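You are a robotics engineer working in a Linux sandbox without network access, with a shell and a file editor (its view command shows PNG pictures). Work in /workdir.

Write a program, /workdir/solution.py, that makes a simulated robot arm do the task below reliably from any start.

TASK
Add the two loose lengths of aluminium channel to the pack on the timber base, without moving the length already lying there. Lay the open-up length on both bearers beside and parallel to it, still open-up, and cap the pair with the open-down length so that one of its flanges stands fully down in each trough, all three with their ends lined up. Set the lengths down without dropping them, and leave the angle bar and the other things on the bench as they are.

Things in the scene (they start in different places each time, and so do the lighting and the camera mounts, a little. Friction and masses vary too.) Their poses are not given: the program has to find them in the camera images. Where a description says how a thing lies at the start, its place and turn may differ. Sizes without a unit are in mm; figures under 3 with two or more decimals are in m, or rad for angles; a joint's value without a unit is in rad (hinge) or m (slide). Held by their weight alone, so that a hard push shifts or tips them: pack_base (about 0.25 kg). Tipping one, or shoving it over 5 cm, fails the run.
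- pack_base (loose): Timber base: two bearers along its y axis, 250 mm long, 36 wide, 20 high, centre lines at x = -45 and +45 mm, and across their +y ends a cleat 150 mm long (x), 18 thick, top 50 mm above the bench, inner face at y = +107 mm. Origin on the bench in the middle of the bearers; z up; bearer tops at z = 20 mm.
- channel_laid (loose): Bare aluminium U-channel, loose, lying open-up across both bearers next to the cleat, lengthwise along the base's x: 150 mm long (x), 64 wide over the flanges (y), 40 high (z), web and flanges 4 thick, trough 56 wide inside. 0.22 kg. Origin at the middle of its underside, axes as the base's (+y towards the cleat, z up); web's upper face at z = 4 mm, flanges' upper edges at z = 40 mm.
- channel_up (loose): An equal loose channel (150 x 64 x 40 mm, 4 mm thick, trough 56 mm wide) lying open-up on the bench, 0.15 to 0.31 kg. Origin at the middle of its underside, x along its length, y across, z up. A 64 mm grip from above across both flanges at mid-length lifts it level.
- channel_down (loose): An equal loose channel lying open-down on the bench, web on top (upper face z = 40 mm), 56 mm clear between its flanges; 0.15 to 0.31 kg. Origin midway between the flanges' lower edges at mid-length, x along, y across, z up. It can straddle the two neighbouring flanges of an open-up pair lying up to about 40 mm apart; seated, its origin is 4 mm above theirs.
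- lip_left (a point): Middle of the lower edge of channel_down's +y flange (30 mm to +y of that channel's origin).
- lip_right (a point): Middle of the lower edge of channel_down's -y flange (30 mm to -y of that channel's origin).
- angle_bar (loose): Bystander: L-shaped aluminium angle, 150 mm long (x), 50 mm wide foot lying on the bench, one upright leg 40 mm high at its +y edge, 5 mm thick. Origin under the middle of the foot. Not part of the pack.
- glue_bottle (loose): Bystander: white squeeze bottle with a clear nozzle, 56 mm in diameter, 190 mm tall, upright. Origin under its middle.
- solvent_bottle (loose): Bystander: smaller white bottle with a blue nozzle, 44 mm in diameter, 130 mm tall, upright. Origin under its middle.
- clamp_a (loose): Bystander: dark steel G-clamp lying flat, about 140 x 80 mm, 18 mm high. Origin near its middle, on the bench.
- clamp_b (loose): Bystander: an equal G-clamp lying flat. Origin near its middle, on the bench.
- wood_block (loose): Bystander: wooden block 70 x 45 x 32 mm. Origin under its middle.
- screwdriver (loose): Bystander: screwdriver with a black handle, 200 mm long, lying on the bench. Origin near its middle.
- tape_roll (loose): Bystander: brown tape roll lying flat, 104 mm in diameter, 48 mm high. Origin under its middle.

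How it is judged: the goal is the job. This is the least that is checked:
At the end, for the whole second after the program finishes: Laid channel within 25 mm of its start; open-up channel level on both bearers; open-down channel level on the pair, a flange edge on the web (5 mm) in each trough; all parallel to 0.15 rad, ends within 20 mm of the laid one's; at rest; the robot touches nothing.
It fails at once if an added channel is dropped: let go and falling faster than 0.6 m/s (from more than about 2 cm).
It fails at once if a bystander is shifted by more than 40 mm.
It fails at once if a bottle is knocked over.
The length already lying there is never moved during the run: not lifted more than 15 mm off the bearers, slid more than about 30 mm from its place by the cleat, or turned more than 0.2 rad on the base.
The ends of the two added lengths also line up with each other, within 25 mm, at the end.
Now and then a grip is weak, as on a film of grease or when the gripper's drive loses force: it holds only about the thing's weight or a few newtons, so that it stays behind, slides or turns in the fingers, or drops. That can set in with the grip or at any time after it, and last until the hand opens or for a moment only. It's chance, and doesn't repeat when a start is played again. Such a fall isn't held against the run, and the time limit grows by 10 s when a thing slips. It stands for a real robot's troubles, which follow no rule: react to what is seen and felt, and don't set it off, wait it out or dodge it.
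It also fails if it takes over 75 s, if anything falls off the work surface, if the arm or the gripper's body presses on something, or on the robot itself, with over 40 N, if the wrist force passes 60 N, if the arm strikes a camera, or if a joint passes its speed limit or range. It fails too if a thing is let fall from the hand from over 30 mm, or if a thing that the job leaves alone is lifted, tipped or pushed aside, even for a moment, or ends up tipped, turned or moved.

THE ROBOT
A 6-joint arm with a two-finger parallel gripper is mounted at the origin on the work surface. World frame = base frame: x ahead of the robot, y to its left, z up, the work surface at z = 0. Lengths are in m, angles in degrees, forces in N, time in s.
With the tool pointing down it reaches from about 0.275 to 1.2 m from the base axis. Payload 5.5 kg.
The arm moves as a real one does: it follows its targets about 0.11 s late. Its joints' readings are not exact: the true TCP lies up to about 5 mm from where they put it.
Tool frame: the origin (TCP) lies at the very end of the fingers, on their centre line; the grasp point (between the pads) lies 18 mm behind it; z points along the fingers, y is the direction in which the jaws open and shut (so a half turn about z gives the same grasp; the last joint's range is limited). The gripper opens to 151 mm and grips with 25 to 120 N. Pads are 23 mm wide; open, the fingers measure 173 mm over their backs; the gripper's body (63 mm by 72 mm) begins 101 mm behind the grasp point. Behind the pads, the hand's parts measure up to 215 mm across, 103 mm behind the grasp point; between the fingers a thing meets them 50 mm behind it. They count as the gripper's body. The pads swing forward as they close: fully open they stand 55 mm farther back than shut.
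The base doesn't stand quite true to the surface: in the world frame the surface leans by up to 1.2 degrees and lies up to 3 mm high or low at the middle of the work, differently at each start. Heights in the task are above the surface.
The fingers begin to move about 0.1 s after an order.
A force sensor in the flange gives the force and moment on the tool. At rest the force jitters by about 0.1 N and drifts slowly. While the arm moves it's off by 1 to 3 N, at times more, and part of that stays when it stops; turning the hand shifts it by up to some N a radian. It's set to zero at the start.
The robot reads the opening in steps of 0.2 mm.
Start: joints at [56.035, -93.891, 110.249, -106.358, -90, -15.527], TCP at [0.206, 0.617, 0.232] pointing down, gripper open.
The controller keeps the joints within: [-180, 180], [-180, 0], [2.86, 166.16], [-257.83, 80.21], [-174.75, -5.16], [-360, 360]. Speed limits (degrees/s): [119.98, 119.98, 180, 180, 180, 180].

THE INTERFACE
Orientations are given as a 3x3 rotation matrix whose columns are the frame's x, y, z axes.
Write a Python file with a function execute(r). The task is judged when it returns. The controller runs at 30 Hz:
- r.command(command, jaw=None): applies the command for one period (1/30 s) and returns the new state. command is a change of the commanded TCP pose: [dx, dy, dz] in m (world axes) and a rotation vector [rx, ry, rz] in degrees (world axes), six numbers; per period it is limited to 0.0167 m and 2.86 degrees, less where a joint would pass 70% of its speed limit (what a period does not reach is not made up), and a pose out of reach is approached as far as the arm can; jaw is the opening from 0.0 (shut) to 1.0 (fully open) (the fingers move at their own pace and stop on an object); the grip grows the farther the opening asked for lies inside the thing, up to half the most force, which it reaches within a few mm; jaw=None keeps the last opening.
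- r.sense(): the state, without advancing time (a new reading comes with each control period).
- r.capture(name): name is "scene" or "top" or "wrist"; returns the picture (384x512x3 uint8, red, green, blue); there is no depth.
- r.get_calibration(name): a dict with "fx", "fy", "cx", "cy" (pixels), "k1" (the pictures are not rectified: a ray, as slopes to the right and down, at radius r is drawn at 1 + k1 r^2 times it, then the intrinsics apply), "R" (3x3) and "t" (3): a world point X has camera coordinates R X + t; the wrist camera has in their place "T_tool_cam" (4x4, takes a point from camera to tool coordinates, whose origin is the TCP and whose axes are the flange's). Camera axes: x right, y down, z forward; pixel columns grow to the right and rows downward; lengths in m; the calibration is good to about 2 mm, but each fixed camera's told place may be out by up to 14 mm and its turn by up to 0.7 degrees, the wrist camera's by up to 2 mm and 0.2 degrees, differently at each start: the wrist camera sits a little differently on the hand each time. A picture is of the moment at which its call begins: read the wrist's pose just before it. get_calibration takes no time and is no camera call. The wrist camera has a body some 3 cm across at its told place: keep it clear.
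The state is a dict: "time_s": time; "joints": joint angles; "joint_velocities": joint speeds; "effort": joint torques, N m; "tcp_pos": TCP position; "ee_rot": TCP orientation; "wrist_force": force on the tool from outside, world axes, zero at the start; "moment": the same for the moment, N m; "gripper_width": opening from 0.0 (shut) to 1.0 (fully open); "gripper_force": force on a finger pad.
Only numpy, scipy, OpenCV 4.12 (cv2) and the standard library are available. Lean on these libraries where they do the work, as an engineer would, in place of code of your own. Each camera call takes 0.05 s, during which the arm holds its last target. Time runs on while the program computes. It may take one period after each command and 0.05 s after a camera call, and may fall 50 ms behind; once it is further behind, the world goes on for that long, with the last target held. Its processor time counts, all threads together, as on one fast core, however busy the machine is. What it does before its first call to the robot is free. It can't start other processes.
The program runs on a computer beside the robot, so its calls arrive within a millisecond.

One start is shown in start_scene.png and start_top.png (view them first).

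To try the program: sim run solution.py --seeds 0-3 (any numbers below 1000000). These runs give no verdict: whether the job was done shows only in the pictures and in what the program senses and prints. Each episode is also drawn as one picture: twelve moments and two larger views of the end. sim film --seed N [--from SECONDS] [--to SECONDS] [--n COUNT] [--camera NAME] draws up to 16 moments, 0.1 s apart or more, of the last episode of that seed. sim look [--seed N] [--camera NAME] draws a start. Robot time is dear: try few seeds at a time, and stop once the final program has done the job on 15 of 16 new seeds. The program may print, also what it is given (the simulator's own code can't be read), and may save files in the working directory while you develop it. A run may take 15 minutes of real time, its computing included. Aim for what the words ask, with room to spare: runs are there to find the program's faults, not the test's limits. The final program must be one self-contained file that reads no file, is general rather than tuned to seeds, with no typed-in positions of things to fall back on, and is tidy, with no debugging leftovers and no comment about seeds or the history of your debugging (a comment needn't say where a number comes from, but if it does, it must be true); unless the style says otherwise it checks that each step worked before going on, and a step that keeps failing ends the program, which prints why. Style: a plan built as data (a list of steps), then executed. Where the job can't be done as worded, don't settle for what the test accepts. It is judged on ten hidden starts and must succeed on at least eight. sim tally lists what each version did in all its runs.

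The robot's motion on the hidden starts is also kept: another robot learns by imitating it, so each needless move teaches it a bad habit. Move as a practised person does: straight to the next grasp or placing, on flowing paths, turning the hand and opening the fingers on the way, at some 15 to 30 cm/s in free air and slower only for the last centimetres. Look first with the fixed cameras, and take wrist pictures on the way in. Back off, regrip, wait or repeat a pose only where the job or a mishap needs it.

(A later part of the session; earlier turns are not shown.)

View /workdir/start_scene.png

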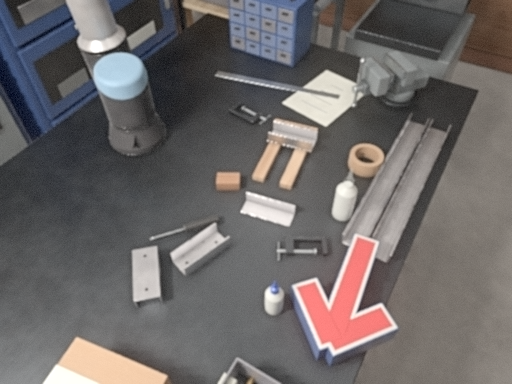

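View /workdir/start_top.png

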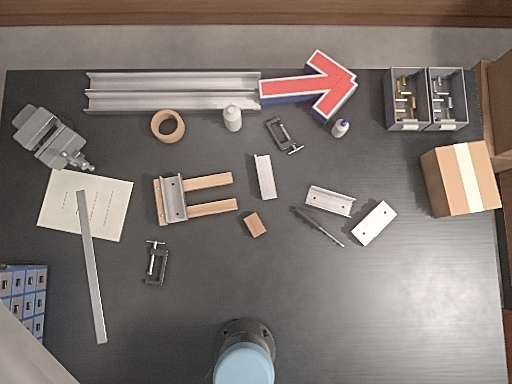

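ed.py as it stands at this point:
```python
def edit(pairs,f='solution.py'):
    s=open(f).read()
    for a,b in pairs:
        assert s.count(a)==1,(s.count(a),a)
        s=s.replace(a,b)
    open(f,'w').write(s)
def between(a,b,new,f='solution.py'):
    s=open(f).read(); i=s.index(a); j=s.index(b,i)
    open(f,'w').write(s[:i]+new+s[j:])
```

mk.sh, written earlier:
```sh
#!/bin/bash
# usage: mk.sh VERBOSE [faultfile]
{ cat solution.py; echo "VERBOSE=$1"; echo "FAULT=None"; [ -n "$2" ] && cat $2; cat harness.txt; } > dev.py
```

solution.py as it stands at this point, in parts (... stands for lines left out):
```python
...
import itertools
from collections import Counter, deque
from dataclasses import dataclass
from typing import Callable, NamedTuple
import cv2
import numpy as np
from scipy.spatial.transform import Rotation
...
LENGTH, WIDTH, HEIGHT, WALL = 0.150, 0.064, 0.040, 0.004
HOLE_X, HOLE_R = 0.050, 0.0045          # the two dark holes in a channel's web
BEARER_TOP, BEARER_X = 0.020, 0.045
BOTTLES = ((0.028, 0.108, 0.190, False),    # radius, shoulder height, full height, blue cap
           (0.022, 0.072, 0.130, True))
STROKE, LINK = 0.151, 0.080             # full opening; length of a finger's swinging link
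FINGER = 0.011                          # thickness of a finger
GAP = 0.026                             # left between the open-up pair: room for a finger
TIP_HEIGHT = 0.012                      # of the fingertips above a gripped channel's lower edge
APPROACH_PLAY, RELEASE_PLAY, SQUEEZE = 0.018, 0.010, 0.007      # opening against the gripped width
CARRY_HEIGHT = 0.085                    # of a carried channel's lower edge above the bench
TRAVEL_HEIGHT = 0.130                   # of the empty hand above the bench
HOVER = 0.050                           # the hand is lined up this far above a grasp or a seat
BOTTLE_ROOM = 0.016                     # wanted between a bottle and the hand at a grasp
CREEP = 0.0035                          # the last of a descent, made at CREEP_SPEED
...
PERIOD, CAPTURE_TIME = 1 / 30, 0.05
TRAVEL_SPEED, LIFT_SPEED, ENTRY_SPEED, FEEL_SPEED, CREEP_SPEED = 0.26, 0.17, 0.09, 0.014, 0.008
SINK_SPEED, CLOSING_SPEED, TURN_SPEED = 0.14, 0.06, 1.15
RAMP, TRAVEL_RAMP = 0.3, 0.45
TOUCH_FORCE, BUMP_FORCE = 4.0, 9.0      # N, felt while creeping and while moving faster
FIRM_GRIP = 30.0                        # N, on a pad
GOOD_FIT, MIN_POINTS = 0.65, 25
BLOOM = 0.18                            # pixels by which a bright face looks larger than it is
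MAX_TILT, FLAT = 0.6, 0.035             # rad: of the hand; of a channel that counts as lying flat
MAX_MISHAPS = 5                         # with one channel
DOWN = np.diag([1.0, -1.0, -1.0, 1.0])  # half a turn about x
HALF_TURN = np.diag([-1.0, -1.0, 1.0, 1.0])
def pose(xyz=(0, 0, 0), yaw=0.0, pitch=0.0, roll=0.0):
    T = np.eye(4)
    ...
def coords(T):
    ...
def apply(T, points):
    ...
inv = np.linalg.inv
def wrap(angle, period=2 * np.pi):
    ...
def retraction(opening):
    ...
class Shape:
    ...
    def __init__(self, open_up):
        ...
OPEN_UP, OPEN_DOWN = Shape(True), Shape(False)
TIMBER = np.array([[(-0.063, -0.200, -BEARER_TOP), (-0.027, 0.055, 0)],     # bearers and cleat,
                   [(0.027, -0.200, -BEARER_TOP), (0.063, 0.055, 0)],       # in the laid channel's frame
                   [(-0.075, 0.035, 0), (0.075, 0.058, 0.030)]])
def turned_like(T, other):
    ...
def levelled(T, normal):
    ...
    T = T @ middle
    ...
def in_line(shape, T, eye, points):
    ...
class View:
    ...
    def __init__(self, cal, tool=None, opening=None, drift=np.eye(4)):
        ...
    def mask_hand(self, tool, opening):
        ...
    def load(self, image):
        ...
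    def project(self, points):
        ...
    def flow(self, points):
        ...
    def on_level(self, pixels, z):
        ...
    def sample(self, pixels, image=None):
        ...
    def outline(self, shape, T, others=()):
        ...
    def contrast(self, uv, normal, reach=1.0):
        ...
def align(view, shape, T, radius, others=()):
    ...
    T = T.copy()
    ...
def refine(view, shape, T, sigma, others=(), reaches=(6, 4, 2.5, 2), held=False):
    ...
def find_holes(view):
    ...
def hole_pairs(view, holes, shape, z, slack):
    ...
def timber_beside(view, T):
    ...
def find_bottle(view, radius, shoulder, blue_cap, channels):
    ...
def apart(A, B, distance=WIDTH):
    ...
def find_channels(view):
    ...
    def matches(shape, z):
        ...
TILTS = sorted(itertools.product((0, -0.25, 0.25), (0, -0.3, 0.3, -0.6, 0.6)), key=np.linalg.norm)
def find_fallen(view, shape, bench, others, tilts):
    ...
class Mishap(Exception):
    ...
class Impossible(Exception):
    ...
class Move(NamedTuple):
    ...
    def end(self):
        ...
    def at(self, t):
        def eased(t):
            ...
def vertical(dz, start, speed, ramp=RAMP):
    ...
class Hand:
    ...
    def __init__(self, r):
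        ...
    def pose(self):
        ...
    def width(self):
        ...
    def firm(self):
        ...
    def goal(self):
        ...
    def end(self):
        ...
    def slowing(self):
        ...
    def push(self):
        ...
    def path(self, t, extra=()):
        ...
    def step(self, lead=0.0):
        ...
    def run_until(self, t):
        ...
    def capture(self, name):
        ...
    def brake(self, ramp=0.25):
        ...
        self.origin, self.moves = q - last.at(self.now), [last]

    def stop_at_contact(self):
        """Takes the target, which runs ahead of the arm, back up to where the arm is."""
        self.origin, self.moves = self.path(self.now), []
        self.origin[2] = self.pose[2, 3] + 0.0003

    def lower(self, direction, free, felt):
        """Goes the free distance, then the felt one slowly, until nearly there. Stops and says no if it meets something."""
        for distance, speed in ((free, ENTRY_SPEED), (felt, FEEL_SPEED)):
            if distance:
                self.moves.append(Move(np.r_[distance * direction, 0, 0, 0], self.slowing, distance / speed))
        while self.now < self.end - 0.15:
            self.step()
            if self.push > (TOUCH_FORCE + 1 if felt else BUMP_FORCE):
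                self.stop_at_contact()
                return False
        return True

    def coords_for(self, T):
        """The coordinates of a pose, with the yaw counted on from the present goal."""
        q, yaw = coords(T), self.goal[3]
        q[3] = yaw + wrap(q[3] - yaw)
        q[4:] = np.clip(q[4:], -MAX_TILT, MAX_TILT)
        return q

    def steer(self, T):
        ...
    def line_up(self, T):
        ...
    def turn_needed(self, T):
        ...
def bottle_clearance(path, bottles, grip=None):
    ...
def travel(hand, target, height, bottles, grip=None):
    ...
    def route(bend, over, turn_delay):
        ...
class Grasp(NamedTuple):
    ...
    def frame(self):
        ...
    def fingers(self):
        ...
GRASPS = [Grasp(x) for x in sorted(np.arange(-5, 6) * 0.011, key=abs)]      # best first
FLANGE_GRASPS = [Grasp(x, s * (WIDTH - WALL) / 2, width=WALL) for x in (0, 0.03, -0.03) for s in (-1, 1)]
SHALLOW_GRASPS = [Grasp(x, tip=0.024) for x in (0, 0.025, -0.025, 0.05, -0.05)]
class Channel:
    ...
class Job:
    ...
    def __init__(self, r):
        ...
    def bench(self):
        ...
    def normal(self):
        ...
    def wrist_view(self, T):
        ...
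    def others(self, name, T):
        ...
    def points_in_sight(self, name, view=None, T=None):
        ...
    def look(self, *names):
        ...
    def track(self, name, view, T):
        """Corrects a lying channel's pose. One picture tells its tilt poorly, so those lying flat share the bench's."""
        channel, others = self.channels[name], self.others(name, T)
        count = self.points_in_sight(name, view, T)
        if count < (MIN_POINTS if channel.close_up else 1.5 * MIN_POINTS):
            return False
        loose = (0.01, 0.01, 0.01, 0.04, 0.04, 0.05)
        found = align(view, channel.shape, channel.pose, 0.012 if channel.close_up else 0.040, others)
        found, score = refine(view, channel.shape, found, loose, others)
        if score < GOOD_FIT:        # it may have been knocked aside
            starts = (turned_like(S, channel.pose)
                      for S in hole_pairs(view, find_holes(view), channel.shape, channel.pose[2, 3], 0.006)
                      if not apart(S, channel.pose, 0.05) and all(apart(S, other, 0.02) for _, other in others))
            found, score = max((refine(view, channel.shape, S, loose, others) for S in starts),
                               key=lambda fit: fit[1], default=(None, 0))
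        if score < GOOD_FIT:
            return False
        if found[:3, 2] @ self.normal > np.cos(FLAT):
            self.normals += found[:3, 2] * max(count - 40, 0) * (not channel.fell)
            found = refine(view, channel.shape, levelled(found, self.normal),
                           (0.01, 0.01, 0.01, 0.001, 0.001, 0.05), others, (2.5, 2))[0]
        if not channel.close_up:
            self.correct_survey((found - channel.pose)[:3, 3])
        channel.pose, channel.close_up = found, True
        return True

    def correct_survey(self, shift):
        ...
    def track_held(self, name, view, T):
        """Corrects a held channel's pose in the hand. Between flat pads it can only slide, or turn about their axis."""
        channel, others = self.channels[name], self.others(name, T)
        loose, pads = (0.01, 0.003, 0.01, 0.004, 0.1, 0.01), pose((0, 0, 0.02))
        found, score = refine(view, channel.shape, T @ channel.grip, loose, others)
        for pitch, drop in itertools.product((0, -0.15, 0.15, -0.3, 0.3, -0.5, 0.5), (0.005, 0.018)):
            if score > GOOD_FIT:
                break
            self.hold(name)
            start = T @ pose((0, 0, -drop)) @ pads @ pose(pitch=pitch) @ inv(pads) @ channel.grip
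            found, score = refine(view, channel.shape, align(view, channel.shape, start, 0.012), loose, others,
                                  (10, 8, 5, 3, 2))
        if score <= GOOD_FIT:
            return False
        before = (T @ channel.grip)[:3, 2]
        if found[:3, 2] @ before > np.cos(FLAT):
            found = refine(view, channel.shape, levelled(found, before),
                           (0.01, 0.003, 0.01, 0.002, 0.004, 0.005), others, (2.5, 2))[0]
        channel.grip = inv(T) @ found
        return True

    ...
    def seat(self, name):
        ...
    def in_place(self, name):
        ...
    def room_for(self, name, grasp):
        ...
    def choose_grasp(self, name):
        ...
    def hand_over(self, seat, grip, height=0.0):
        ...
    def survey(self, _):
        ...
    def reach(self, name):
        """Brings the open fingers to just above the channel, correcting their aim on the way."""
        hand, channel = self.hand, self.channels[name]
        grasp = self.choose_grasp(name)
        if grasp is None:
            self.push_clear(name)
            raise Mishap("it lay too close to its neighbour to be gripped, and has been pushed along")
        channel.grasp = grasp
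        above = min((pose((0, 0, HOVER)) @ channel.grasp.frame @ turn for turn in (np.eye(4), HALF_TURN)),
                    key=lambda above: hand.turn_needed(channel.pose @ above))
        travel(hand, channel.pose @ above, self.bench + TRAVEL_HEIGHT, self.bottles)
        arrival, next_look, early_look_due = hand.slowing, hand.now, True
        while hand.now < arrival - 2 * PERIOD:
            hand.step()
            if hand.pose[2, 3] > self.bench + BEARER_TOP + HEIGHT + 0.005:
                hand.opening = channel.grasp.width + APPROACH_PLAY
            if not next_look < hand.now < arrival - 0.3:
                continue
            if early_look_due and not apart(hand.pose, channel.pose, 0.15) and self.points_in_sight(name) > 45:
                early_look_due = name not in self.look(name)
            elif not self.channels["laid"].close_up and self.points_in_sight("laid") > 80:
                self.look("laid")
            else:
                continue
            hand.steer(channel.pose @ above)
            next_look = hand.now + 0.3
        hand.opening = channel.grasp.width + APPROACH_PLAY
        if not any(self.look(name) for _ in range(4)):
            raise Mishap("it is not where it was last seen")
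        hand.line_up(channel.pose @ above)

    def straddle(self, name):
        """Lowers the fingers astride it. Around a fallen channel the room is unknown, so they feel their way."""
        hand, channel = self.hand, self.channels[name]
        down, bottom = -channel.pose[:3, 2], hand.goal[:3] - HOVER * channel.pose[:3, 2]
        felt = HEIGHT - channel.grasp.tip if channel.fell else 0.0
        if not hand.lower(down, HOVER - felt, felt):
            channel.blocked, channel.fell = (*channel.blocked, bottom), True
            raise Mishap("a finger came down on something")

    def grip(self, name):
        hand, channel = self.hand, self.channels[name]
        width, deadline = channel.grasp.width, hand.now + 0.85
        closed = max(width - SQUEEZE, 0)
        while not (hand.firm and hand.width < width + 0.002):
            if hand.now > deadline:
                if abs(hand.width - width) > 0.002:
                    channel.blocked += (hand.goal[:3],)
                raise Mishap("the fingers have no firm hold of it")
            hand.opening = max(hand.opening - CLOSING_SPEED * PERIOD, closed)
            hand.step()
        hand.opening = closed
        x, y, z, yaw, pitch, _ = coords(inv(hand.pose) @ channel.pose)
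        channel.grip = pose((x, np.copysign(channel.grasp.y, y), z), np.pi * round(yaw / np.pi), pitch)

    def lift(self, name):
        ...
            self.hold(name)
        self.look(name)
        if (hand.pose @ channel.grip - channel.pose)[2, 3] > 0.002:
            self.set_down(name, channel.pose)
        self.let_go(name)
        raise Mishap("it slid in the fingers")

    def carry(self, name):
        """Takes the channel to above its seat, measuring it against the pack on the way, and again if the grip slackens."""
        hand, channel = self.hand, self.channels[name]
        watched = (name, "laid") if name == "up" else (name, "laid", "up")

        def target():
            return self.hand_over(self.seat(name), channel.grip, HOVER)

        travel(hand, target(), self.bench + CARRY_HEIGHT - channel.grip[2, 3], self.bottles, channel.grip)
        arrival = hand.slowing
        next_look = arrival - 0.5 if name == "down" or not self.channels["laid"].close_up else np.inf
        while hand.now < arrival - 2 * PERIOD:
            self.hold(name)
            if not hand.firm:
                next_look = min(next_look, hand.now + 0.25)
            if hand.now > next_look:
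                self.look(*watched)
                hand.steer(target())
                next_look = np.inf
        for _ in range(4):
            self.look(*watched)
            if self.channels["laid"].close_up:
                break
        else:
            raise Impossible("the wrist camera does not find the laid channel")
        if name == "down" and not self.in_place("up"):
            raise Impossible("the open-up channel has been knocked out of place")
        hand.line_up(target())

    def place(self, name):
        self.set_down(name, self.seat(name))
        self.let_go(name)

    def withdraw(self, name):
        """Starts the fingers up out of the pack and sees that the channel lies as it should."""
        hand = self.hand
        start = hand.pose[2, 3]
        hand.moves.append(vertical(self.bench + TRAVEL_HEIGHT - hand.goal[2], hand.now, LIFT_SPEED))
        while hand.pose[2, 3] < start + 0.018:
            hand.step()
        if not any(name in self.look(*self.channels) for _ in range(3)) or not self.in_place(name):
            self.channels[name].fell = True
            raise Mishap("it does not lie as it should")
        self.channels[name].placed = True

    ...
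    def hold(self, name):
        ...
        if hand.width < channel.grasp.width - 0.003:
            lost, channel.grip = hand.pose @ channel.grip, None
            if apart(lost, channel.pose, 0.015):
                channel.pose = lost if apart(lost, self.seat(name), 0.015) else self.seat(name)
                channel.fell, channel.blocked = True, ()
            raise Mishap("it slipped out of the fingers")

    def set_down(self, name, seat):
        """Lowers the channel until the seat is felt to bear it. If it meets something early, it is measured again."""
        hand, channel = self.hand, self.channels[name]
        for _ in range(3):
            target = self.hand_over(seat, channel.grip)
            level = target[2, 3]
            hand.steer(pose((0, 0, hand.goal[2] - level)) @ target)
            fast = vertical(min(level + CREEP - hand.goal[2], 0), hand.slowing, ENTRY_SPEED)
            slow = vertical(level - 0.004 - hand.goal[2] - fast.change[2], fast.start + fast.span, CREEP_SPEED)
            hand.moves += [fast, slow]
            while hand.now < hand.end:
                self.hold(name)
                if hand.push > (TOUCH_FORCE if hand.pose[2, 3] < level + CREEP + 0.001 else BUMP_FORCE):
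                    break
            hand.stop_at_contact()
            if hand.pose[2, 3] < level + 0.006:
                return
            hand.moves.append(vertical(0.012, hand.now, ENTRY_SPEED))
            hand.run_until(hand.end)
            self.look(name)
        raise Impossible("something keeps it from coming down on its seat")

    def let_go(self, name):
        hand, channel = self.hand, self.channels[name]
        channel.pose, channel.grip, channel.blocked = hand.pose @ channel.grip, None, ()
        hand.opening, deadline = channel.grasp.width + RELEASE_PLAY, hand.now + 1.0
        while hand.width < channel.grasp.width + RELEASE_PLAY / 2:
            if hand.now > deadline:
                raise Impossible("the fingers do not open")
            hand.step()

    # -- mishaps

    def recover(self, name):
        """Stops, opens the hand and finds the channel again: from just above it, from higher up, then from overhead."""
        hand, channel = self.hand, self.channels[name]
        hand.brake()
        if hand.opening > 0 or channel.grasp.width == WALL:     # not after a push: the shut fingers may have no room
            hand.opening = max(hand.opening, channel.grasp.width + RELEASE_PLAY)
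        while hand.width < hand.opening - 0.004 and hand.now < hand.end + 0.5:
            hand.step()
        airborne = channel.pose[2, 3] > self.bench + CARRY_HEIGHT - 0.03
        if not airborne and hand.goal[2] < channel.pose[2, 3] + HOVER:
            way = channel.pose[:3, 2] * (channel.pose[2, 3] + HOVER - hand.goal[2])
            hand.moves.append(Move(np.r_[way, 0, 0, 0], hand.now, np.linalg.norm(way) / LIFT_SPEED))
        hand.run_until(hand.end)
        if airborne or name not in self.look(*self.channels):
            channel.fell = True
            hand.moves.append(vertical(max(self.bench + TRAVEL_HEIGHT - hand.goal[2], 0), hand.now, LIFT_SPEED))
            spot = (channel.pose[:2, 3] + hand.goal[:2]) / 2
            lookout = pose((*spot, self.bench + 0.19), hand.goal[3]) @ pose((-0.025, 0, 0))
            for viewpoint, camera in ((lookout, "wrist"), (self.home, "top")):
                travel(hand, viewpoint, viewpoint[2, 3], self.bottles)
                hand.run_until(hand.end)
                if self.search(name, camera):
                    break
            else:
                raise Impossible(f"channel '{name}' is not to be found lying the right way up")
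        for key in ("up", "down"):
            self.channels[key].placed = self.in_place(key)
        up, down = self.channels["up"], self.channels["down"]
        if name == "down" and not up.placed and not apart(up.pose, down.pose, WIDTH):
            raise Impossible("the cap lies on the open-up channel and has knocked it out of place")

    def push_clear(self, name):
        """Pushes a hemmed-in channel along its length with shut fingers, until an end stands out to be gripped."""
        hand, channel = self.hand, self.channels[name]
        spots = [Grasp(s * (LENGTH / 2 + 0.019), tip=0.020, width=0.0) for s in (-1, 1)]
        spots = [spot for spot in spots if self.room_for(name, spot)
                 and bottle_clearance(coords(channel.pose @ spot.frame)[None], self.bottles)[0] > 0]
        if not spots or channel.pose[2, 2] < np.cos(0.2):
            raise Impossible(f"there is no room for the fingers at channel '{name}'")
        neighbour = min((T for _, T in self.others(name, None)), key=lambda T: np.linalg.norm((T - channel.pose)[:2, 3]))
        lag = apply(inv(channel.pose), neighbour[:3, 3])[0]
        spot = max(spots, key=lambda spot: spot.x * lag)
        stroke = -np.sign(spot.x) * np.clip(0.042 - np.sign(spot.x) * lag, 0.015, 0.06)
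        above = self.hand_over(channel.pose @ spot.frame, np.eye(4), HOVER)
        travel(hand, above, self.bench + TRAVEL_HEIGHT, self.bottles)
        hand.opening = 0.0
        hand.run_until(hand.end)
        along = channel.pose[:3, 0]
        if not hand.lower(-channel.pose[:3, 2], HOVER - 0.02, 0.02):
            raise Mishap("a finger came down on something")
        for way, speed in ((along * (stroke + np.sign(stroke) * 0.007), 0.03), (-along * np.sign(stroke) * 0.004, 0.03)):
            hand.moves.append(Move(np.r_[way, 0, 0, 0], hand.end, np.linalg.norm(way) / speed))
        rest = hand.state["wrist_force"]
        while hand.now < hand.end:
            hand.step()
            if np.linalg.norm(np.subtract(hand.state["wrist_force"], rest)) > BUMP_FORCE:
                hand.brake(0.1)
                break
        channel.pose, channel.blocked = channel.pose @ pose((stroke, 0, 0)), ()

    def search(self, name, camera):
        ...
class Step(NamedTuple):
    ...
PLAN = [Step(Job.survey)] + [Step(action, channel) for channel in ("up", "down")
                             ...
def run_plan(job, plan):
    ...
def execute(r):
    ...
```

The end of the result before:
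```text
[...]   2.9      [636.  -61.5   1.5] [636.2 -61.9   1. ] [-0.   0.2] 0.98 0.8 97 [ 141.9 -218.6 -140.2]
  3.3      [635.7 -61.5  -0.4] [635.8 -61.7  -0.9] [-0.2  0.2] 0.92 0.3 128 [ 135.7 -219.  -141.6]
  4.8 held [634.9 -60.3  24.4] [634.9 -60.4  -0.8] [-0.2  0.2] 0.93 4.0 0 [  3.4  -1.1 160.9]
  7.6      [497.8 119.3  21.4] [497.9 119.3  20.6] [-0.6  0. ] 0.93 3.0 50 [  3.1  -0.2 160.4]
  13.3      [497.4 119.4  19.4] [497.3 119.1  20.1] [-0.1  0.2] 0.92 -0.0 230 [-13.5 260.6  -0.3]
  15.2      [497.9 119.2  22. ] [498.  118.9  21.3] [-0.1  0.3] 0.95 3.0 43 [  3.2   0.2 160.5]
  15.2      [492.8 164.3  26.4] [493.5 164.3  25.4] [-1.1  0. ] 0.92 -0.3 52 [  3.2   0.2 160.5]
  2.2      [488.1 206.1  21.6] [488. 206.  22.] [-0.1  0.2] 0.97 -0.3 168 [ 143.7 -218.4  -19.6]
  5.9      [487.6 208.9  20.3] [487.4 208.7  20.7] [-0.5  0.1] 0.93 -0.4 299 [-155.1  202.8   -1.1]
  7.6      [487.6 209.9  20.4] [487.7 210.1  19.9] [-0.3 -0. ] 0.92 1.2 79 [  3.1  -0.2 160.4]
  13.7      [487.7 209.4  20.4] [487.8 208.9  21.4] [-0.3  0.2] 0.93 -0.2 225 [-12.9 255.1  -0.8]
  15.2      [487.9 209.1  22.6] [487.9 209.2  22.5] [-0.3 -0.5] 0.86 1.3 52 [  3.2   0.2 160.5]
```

```bash
cd /workdir; python3 - <<'E'
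from ed import *
between("    def lower(self, direction","    def coords_for",'''    def lower(self, direction, free, felt=0.0):
        """Carries on in the direction for the free distance, then slowly for the felt one."""
        for distance, speed in ((free, ENTRY_SPEED), (felt, FEEL_SPEED)):
            if distance:
                self.moves.append(Move(np.r_[distance * direction, 0, 0, 0], self.slowing, distance / speed))

    def meets_something(self, until, force):
        """Runs until the time, or stops where the fingers are pushed back by this force."""
        while self.now < until:
            self.step()
            if self.push > force:
                self.stop_at_contact()
                return True
        return False

''')
between("    def straddle(self","    def grip(self",'''    def straddle(self, name):
        """Lowers the fingers astride it, with a last look. Around a fallen channel they feel their way."""
        hand, channel = self.hand, self.channels[name]
        felt, force = (HEIGHT - channel.grasp.tip, TOUCH_FORCE + 1) if channel.fell else (0.0, BUMP_FORCE)
        lined_up = hand.end
        hand.lower(-channel.pose[:3, 2], HOVER - felt, felt)
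        hand.run_until(lined_up - PERIOD)
        before, bottom = channel.pose, hand.goal
        if not (self.look(name) or self.look(name)) or apart(before, channel.pose, 0.008):
            raise Mishap("it is not where it was last seen")
        hand.steer(channel.pose @ inv(before) @ pose(bottom[:3], *bottom[3:]))
        if hand.meets_something(hand.end - 0.15, force):
            channel.blocked, channel.fell = (*channel.blocked, bottom[:3]), True
            raise Mishap("a finger came down on something")

''')
between("        arrival, next_look, early_look_due","    def straddle",'''        arrival, next_look, seen = hand.slowing, hand.now, False
        while hand.now < arrival - 2 * PERIOD:
            hand.step()
            if hand.pose[2, 3] > self.bench + BEARER_TOP + HEIGHT + 0.005:
                hand.opening = grasp.width + APPROACH_PLAY
            if not next_look < hand.now < arrival - 0.2:
                continue
            if not seen and not apart(hand.pose, channel.pose, 0.14) and self.points_in_sight(name) > 45:
                seen = name in self.look(name)
            elif not self.channels["laid"].close_up and self.points_in_sight("laid") > 75:
                self.look("laid")
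            else:
                continue
            hand.steer(channel.pose @ above)
            next_look = hand.now + 0.3
        hand.opening = grasp.width + APPROACH_PLAY
        if not seen:
            if not any(self.look(name) for _ in range(5)):
                raise Mishap("it is not where it was last seen")
            hand.line_up(channel.pose @ above)

''')
between("    def carry(self","    def withdraw",'''    def carry(self, name):
        """Takes the channel to above its seat. It is measured before it gets to the pack, and if the grip slackens."""
        hand, channel = self.hand, self.channels[name]
        watched = (name, "laid") if name == "up" else (name,)

        def target():
            return self.hand_over(self.seat(name), channel.grip, HOVER)

        travel(hand, target(), self.bench + CARRY_HEIGHT - channel.grip[2, 3], self.bottles, channel.grip)
        arrival = hand.slowing
        next_look = arrival - 0.6 if name == "down" else np.inf
        while hand.now < arrival - 2 * PERIOD:
            self.hold(name)
            if not hand.firm:
                next_look = min(next_look, hand.now + 0.25)
            if hand.now > next_look:
                self.look(*watched)
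                hand.steer(target())
                next_look = np.inf
        if name == "up":
            if not any("laid" in self.look(*watched) or self.channels["laid"].close_up for _ in range(5)):
                raise Impossible("the wrist camera does not find the laid channel")
            hand.line_up(target())

    def place(self, name):
        """Starts down, measures the channel against the pack once more when the hand has stopped going sideways, and sets it down."""
        hand = self.hand
        lined_up = hand.end
        hand.lower(-self.normal, HOVER - 0.012)
        while hand.now < lined_up - PERIOD:
            self.hold(name)
        self.look(name, "laid")
        self.set_down(name, self.seat(name))
        self.let_go(name)

''')
between("    def set_down(self","    def let_go",'''    def set_down(self, name, seat):
        """Lowers the channel until the seat is felt to bear it, or is seen to push it up in a slack grip."""
        hand, channel = self.hand, self.channels[name]
        for _ in range(4):
            target = self.hand_over(seat, channel.grip)
            level = target[2, 3]
            hand.steer(pose((0, 0, max(hand.goal[2] - level, CREEP))) @ target)
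            fast = vertical(level + CREEP - hand.goal[2], hand.slowing, ENTRY_SPEED)
            hand.moves += [fast, vertical(-CREEP - 0.006, fast.start + fast.span, CREEP_SPEED)]
            touched = False
            while hand.now < hand.end and not touched:
                self.hold(name)
                touched = hand.push > (TOUCH_FORCE if hand.pose[2, 3] < level + CREEP + 0.001 else BUMP_FORCE)
            hand.stop_at_contact()
            if touched and hand.pose[2, 3] < level + 0.007:
                return
            if touched:         # too early: it may have slid or turned in the fingers
                hand.moves.append(vertical(0.012, hand.now, ENTRY_SPEED))
                hand.run_until(hand.end)
                self.look(name)
                continue
            held_at = channel.grip[2, 3]
            self.look(name)
            if channel.grip[2, 3] > held_at + 0.002:
                return
            seat = pose((0, 0, -0.006 - CREEP)) @ seat
        raise Impossible(f"channel '{name}' does not come to rest on its seat")

''')
edit([
("""        if not hand.lower(-channel.pose[:3, 2], HOVER - 0.02, 0.02):
""","""        hand.lower(-channel.pose[:3, 2], HOVER - 0.02, 0.02)
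        if hand.meets_something(hand.end, TOUCH_FORCE + 1):
"""),
("""        loose = (0.01, 0.01, 0.01, 0.04, 0.04, 0.05)
        found = align(view, channel.shape, channel.pose, 0.012 if channel.close_up else 0.040, others)
        found, score = refine(view, channel.shape, found, loose, others)
""","""        radius, height_doubt = (0.012, 0.003) if channel.close_up else (0.040, 0.007)
        loose = (0.01, 0.01, height_doubt, 0.04, 0.04, 0.05)
        found, score = refine(view, channel.shape, align(view, channel.shape, channel.pose, radius, others), loose, others)
"""),
("(0.01, 0.01, 0.01, 0.001, 0.001, 0.05), others, (2.5, 2))[0]","(0.01, 0.01, height_doubt, 0.001, 0.001, 0.05), others, (3, 2))[0]"),
("T @ channel.grip, loose, others)","T @ channel.grip, loose, others, held=True)"),
("(10, 8, 5, 3, 2))","(10, 8, 5, 3, 2), held=True)"),
("0.004, 0.005), others, (2.5, 2))[0]","0.004, 0.005), others, (2.5, 2), held=True)[0]"),
("""        up, down = self.channels["up"], self.channels["down"]
        if name == "down" and not up.placed and not apart(up.pose, down.pose, WIDTH):
""","""        up, down = self.channels["up"], self.channels["down"]
        if name == "down" and not up.placed and not apart(up.pose, down.pose, WIDTH - WALL):
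"""),
])
E
./mk.sh 0; sim run dev.py --seeds 1002;  sim run dev.py --seeds 1005-1009
```

```text
seed 1002: ran (22.71 s, 0.17 s of it while the program computed)
  peaks (forces smoothed over 0.04 s; joint_speed as a share of its limit): {'wrist_N': 12.07, 'joint_speed': 0.35}
  printed:
       contact 7.92 dF 7.1 above plan 4.3
       contact 13.39 dF 5.8 above plan 3.1
    lift down: it slid in the fingers
       contact 20.23 dF 5.9 above plan 1.9
    Done: both channels lie in the pack.
     rel up [  0.9 -89.5  -2.  179.9   0.    0. ]
     rel down [  2.3 -44.4   1.4   0.3  -2.   -0.2]
     bottles 2 hand clearance 49 residual [ 0.2  0.1 -0.  -0.  -0.   0. ]
      data/run014.pk
seed 1002 drawn, picture: /workdir/pics/film_15_1002.png
1 run
seed 1005: ran (20.02 s, 0.16 s of it while the program computed)
  peaks (forces smoothed over 0.04 s; joint_speed as a share of its limit): {'wrist_N': 9.99, 'joint_speed': 0.45}
  printed:
       contact 10.68 dF 10.4 above plan 4.8
       contact 17.57 dF 4.9 above plan 3.3
    Done: both channels lie in the pack.
     rel up [ -0.2 -89.9  -0.6  -0.3   0.   -0. ]
     rel down [  0.1 -44.4   4.6 179.9   0.1  -0. ]
     bottles 2 hand clearance 18 residual [ 0.3  0.1  0.1 -0.  -0.   0. ]
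      data/run018.pk
seed 1006: ran (17.81 s, 0.19 s of it while the program computed)
  peaks (forces smoothed over 0.04 s; joint_speed as a share of its limit): {'wrist_N': 10.38, 'joint_speed': 0.32}
  printed:
       contact 7.56 dF 8.8 above plan 2.6
       contact 15.36 dF 4.4 above plan 3.8
    Done: both channels lie in the pack.
     rel up [   0.4  -90.1    1.1 -179.8   -0.     0. ]
     rel down [  0.1 -44.6   4.5  -0.1   0.    0. ]
     bottles 2 hand clearance 46 residual [-0.3  0.1  0.1 -0.   0.   0. ]
      data/run017.pk
seed 1007: ran (18.44 s, 0.17 s of it while the program computed)
  peaks (forces smoothed over 0.04 s; joint_speed as a share of its limit): {'wrist_N': 9.41, 'joint_speed': 0.36}
  printed:
       contact 8.36 dF 10.0 above plan 3.6
       contact 15.99 dF 9.4 above plan 3.4
    Done: both channels lie in the pack.
     rel up [   0.4  -89.8    2.  -180.    -0.     0. ]
     rel down [  0.  -44.7   5.  179.8  -0.   -0. ]
     bottles 2 hand clearance 37 residual [-0.3  0.   0.  -0.   0.   0. ]
      data/run016.pk
seed 1008: ran (17.29 s, 0.17 s of it while the program computed)
  peaks (forces smoothed over 0.04 s; joint_speed as a share of its limit): {'wrist_N': 12.19, 'joint_speed': 0.46}
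  printed:
       contact 8.88 dF 8.5 above plan 2.4
       contact 14.84 dF 5.7 above plan 4.1
    Done: both channels lie in the pack.
     rel up [  0.4 -90.1   0.5   0.   -0.   -0. ]
     rel down [ -0.  -45.    4.5   0.3  -0.   -0. ]
     bottles 2 hand clearance 61 residual [-0.3  0.   0.1 -0.   0.   0. ]
      data/run015.pk
seed 1009: ran (16.37 s, 0.11 s of it while the program computed)
  peaks (forces smoothed over 0.04 s; joint_speed as a share of its limit): {'wrist_N': 12.14, 'joint_speed': 0.33}
  printed:
       contact 7.03 dF 5.9 above plan 3.3
       contact 13.93 dF 4.1 above plan 4.9
    Done: both channels lie in the pack.
     rel up [  0.  -90.1  -1.4  -0.5   0.   -0. ]
     rel down [  0.  -44.4   4.   -0.4  -0.1   0. ]
     bottles 2 hand clearance 72 residual [ 0.2  0.1  0.  -0.  -0.   0. ]
      data/run019.pk
seed 1005 drawn, picture: /workdir/pics/film_20_1005.png
seed 1006 drawn, picture: /workdir/pics/film_20_1006.png
seed 1007 drawn, picture: /workdir/pics/film_20_1007.png
seed 1008 drawn, picture: /workdir/pics/film_20_1008.png
seed 1009 drawn, picture: /workdir/pics/film_20_1009.png
5 run
```

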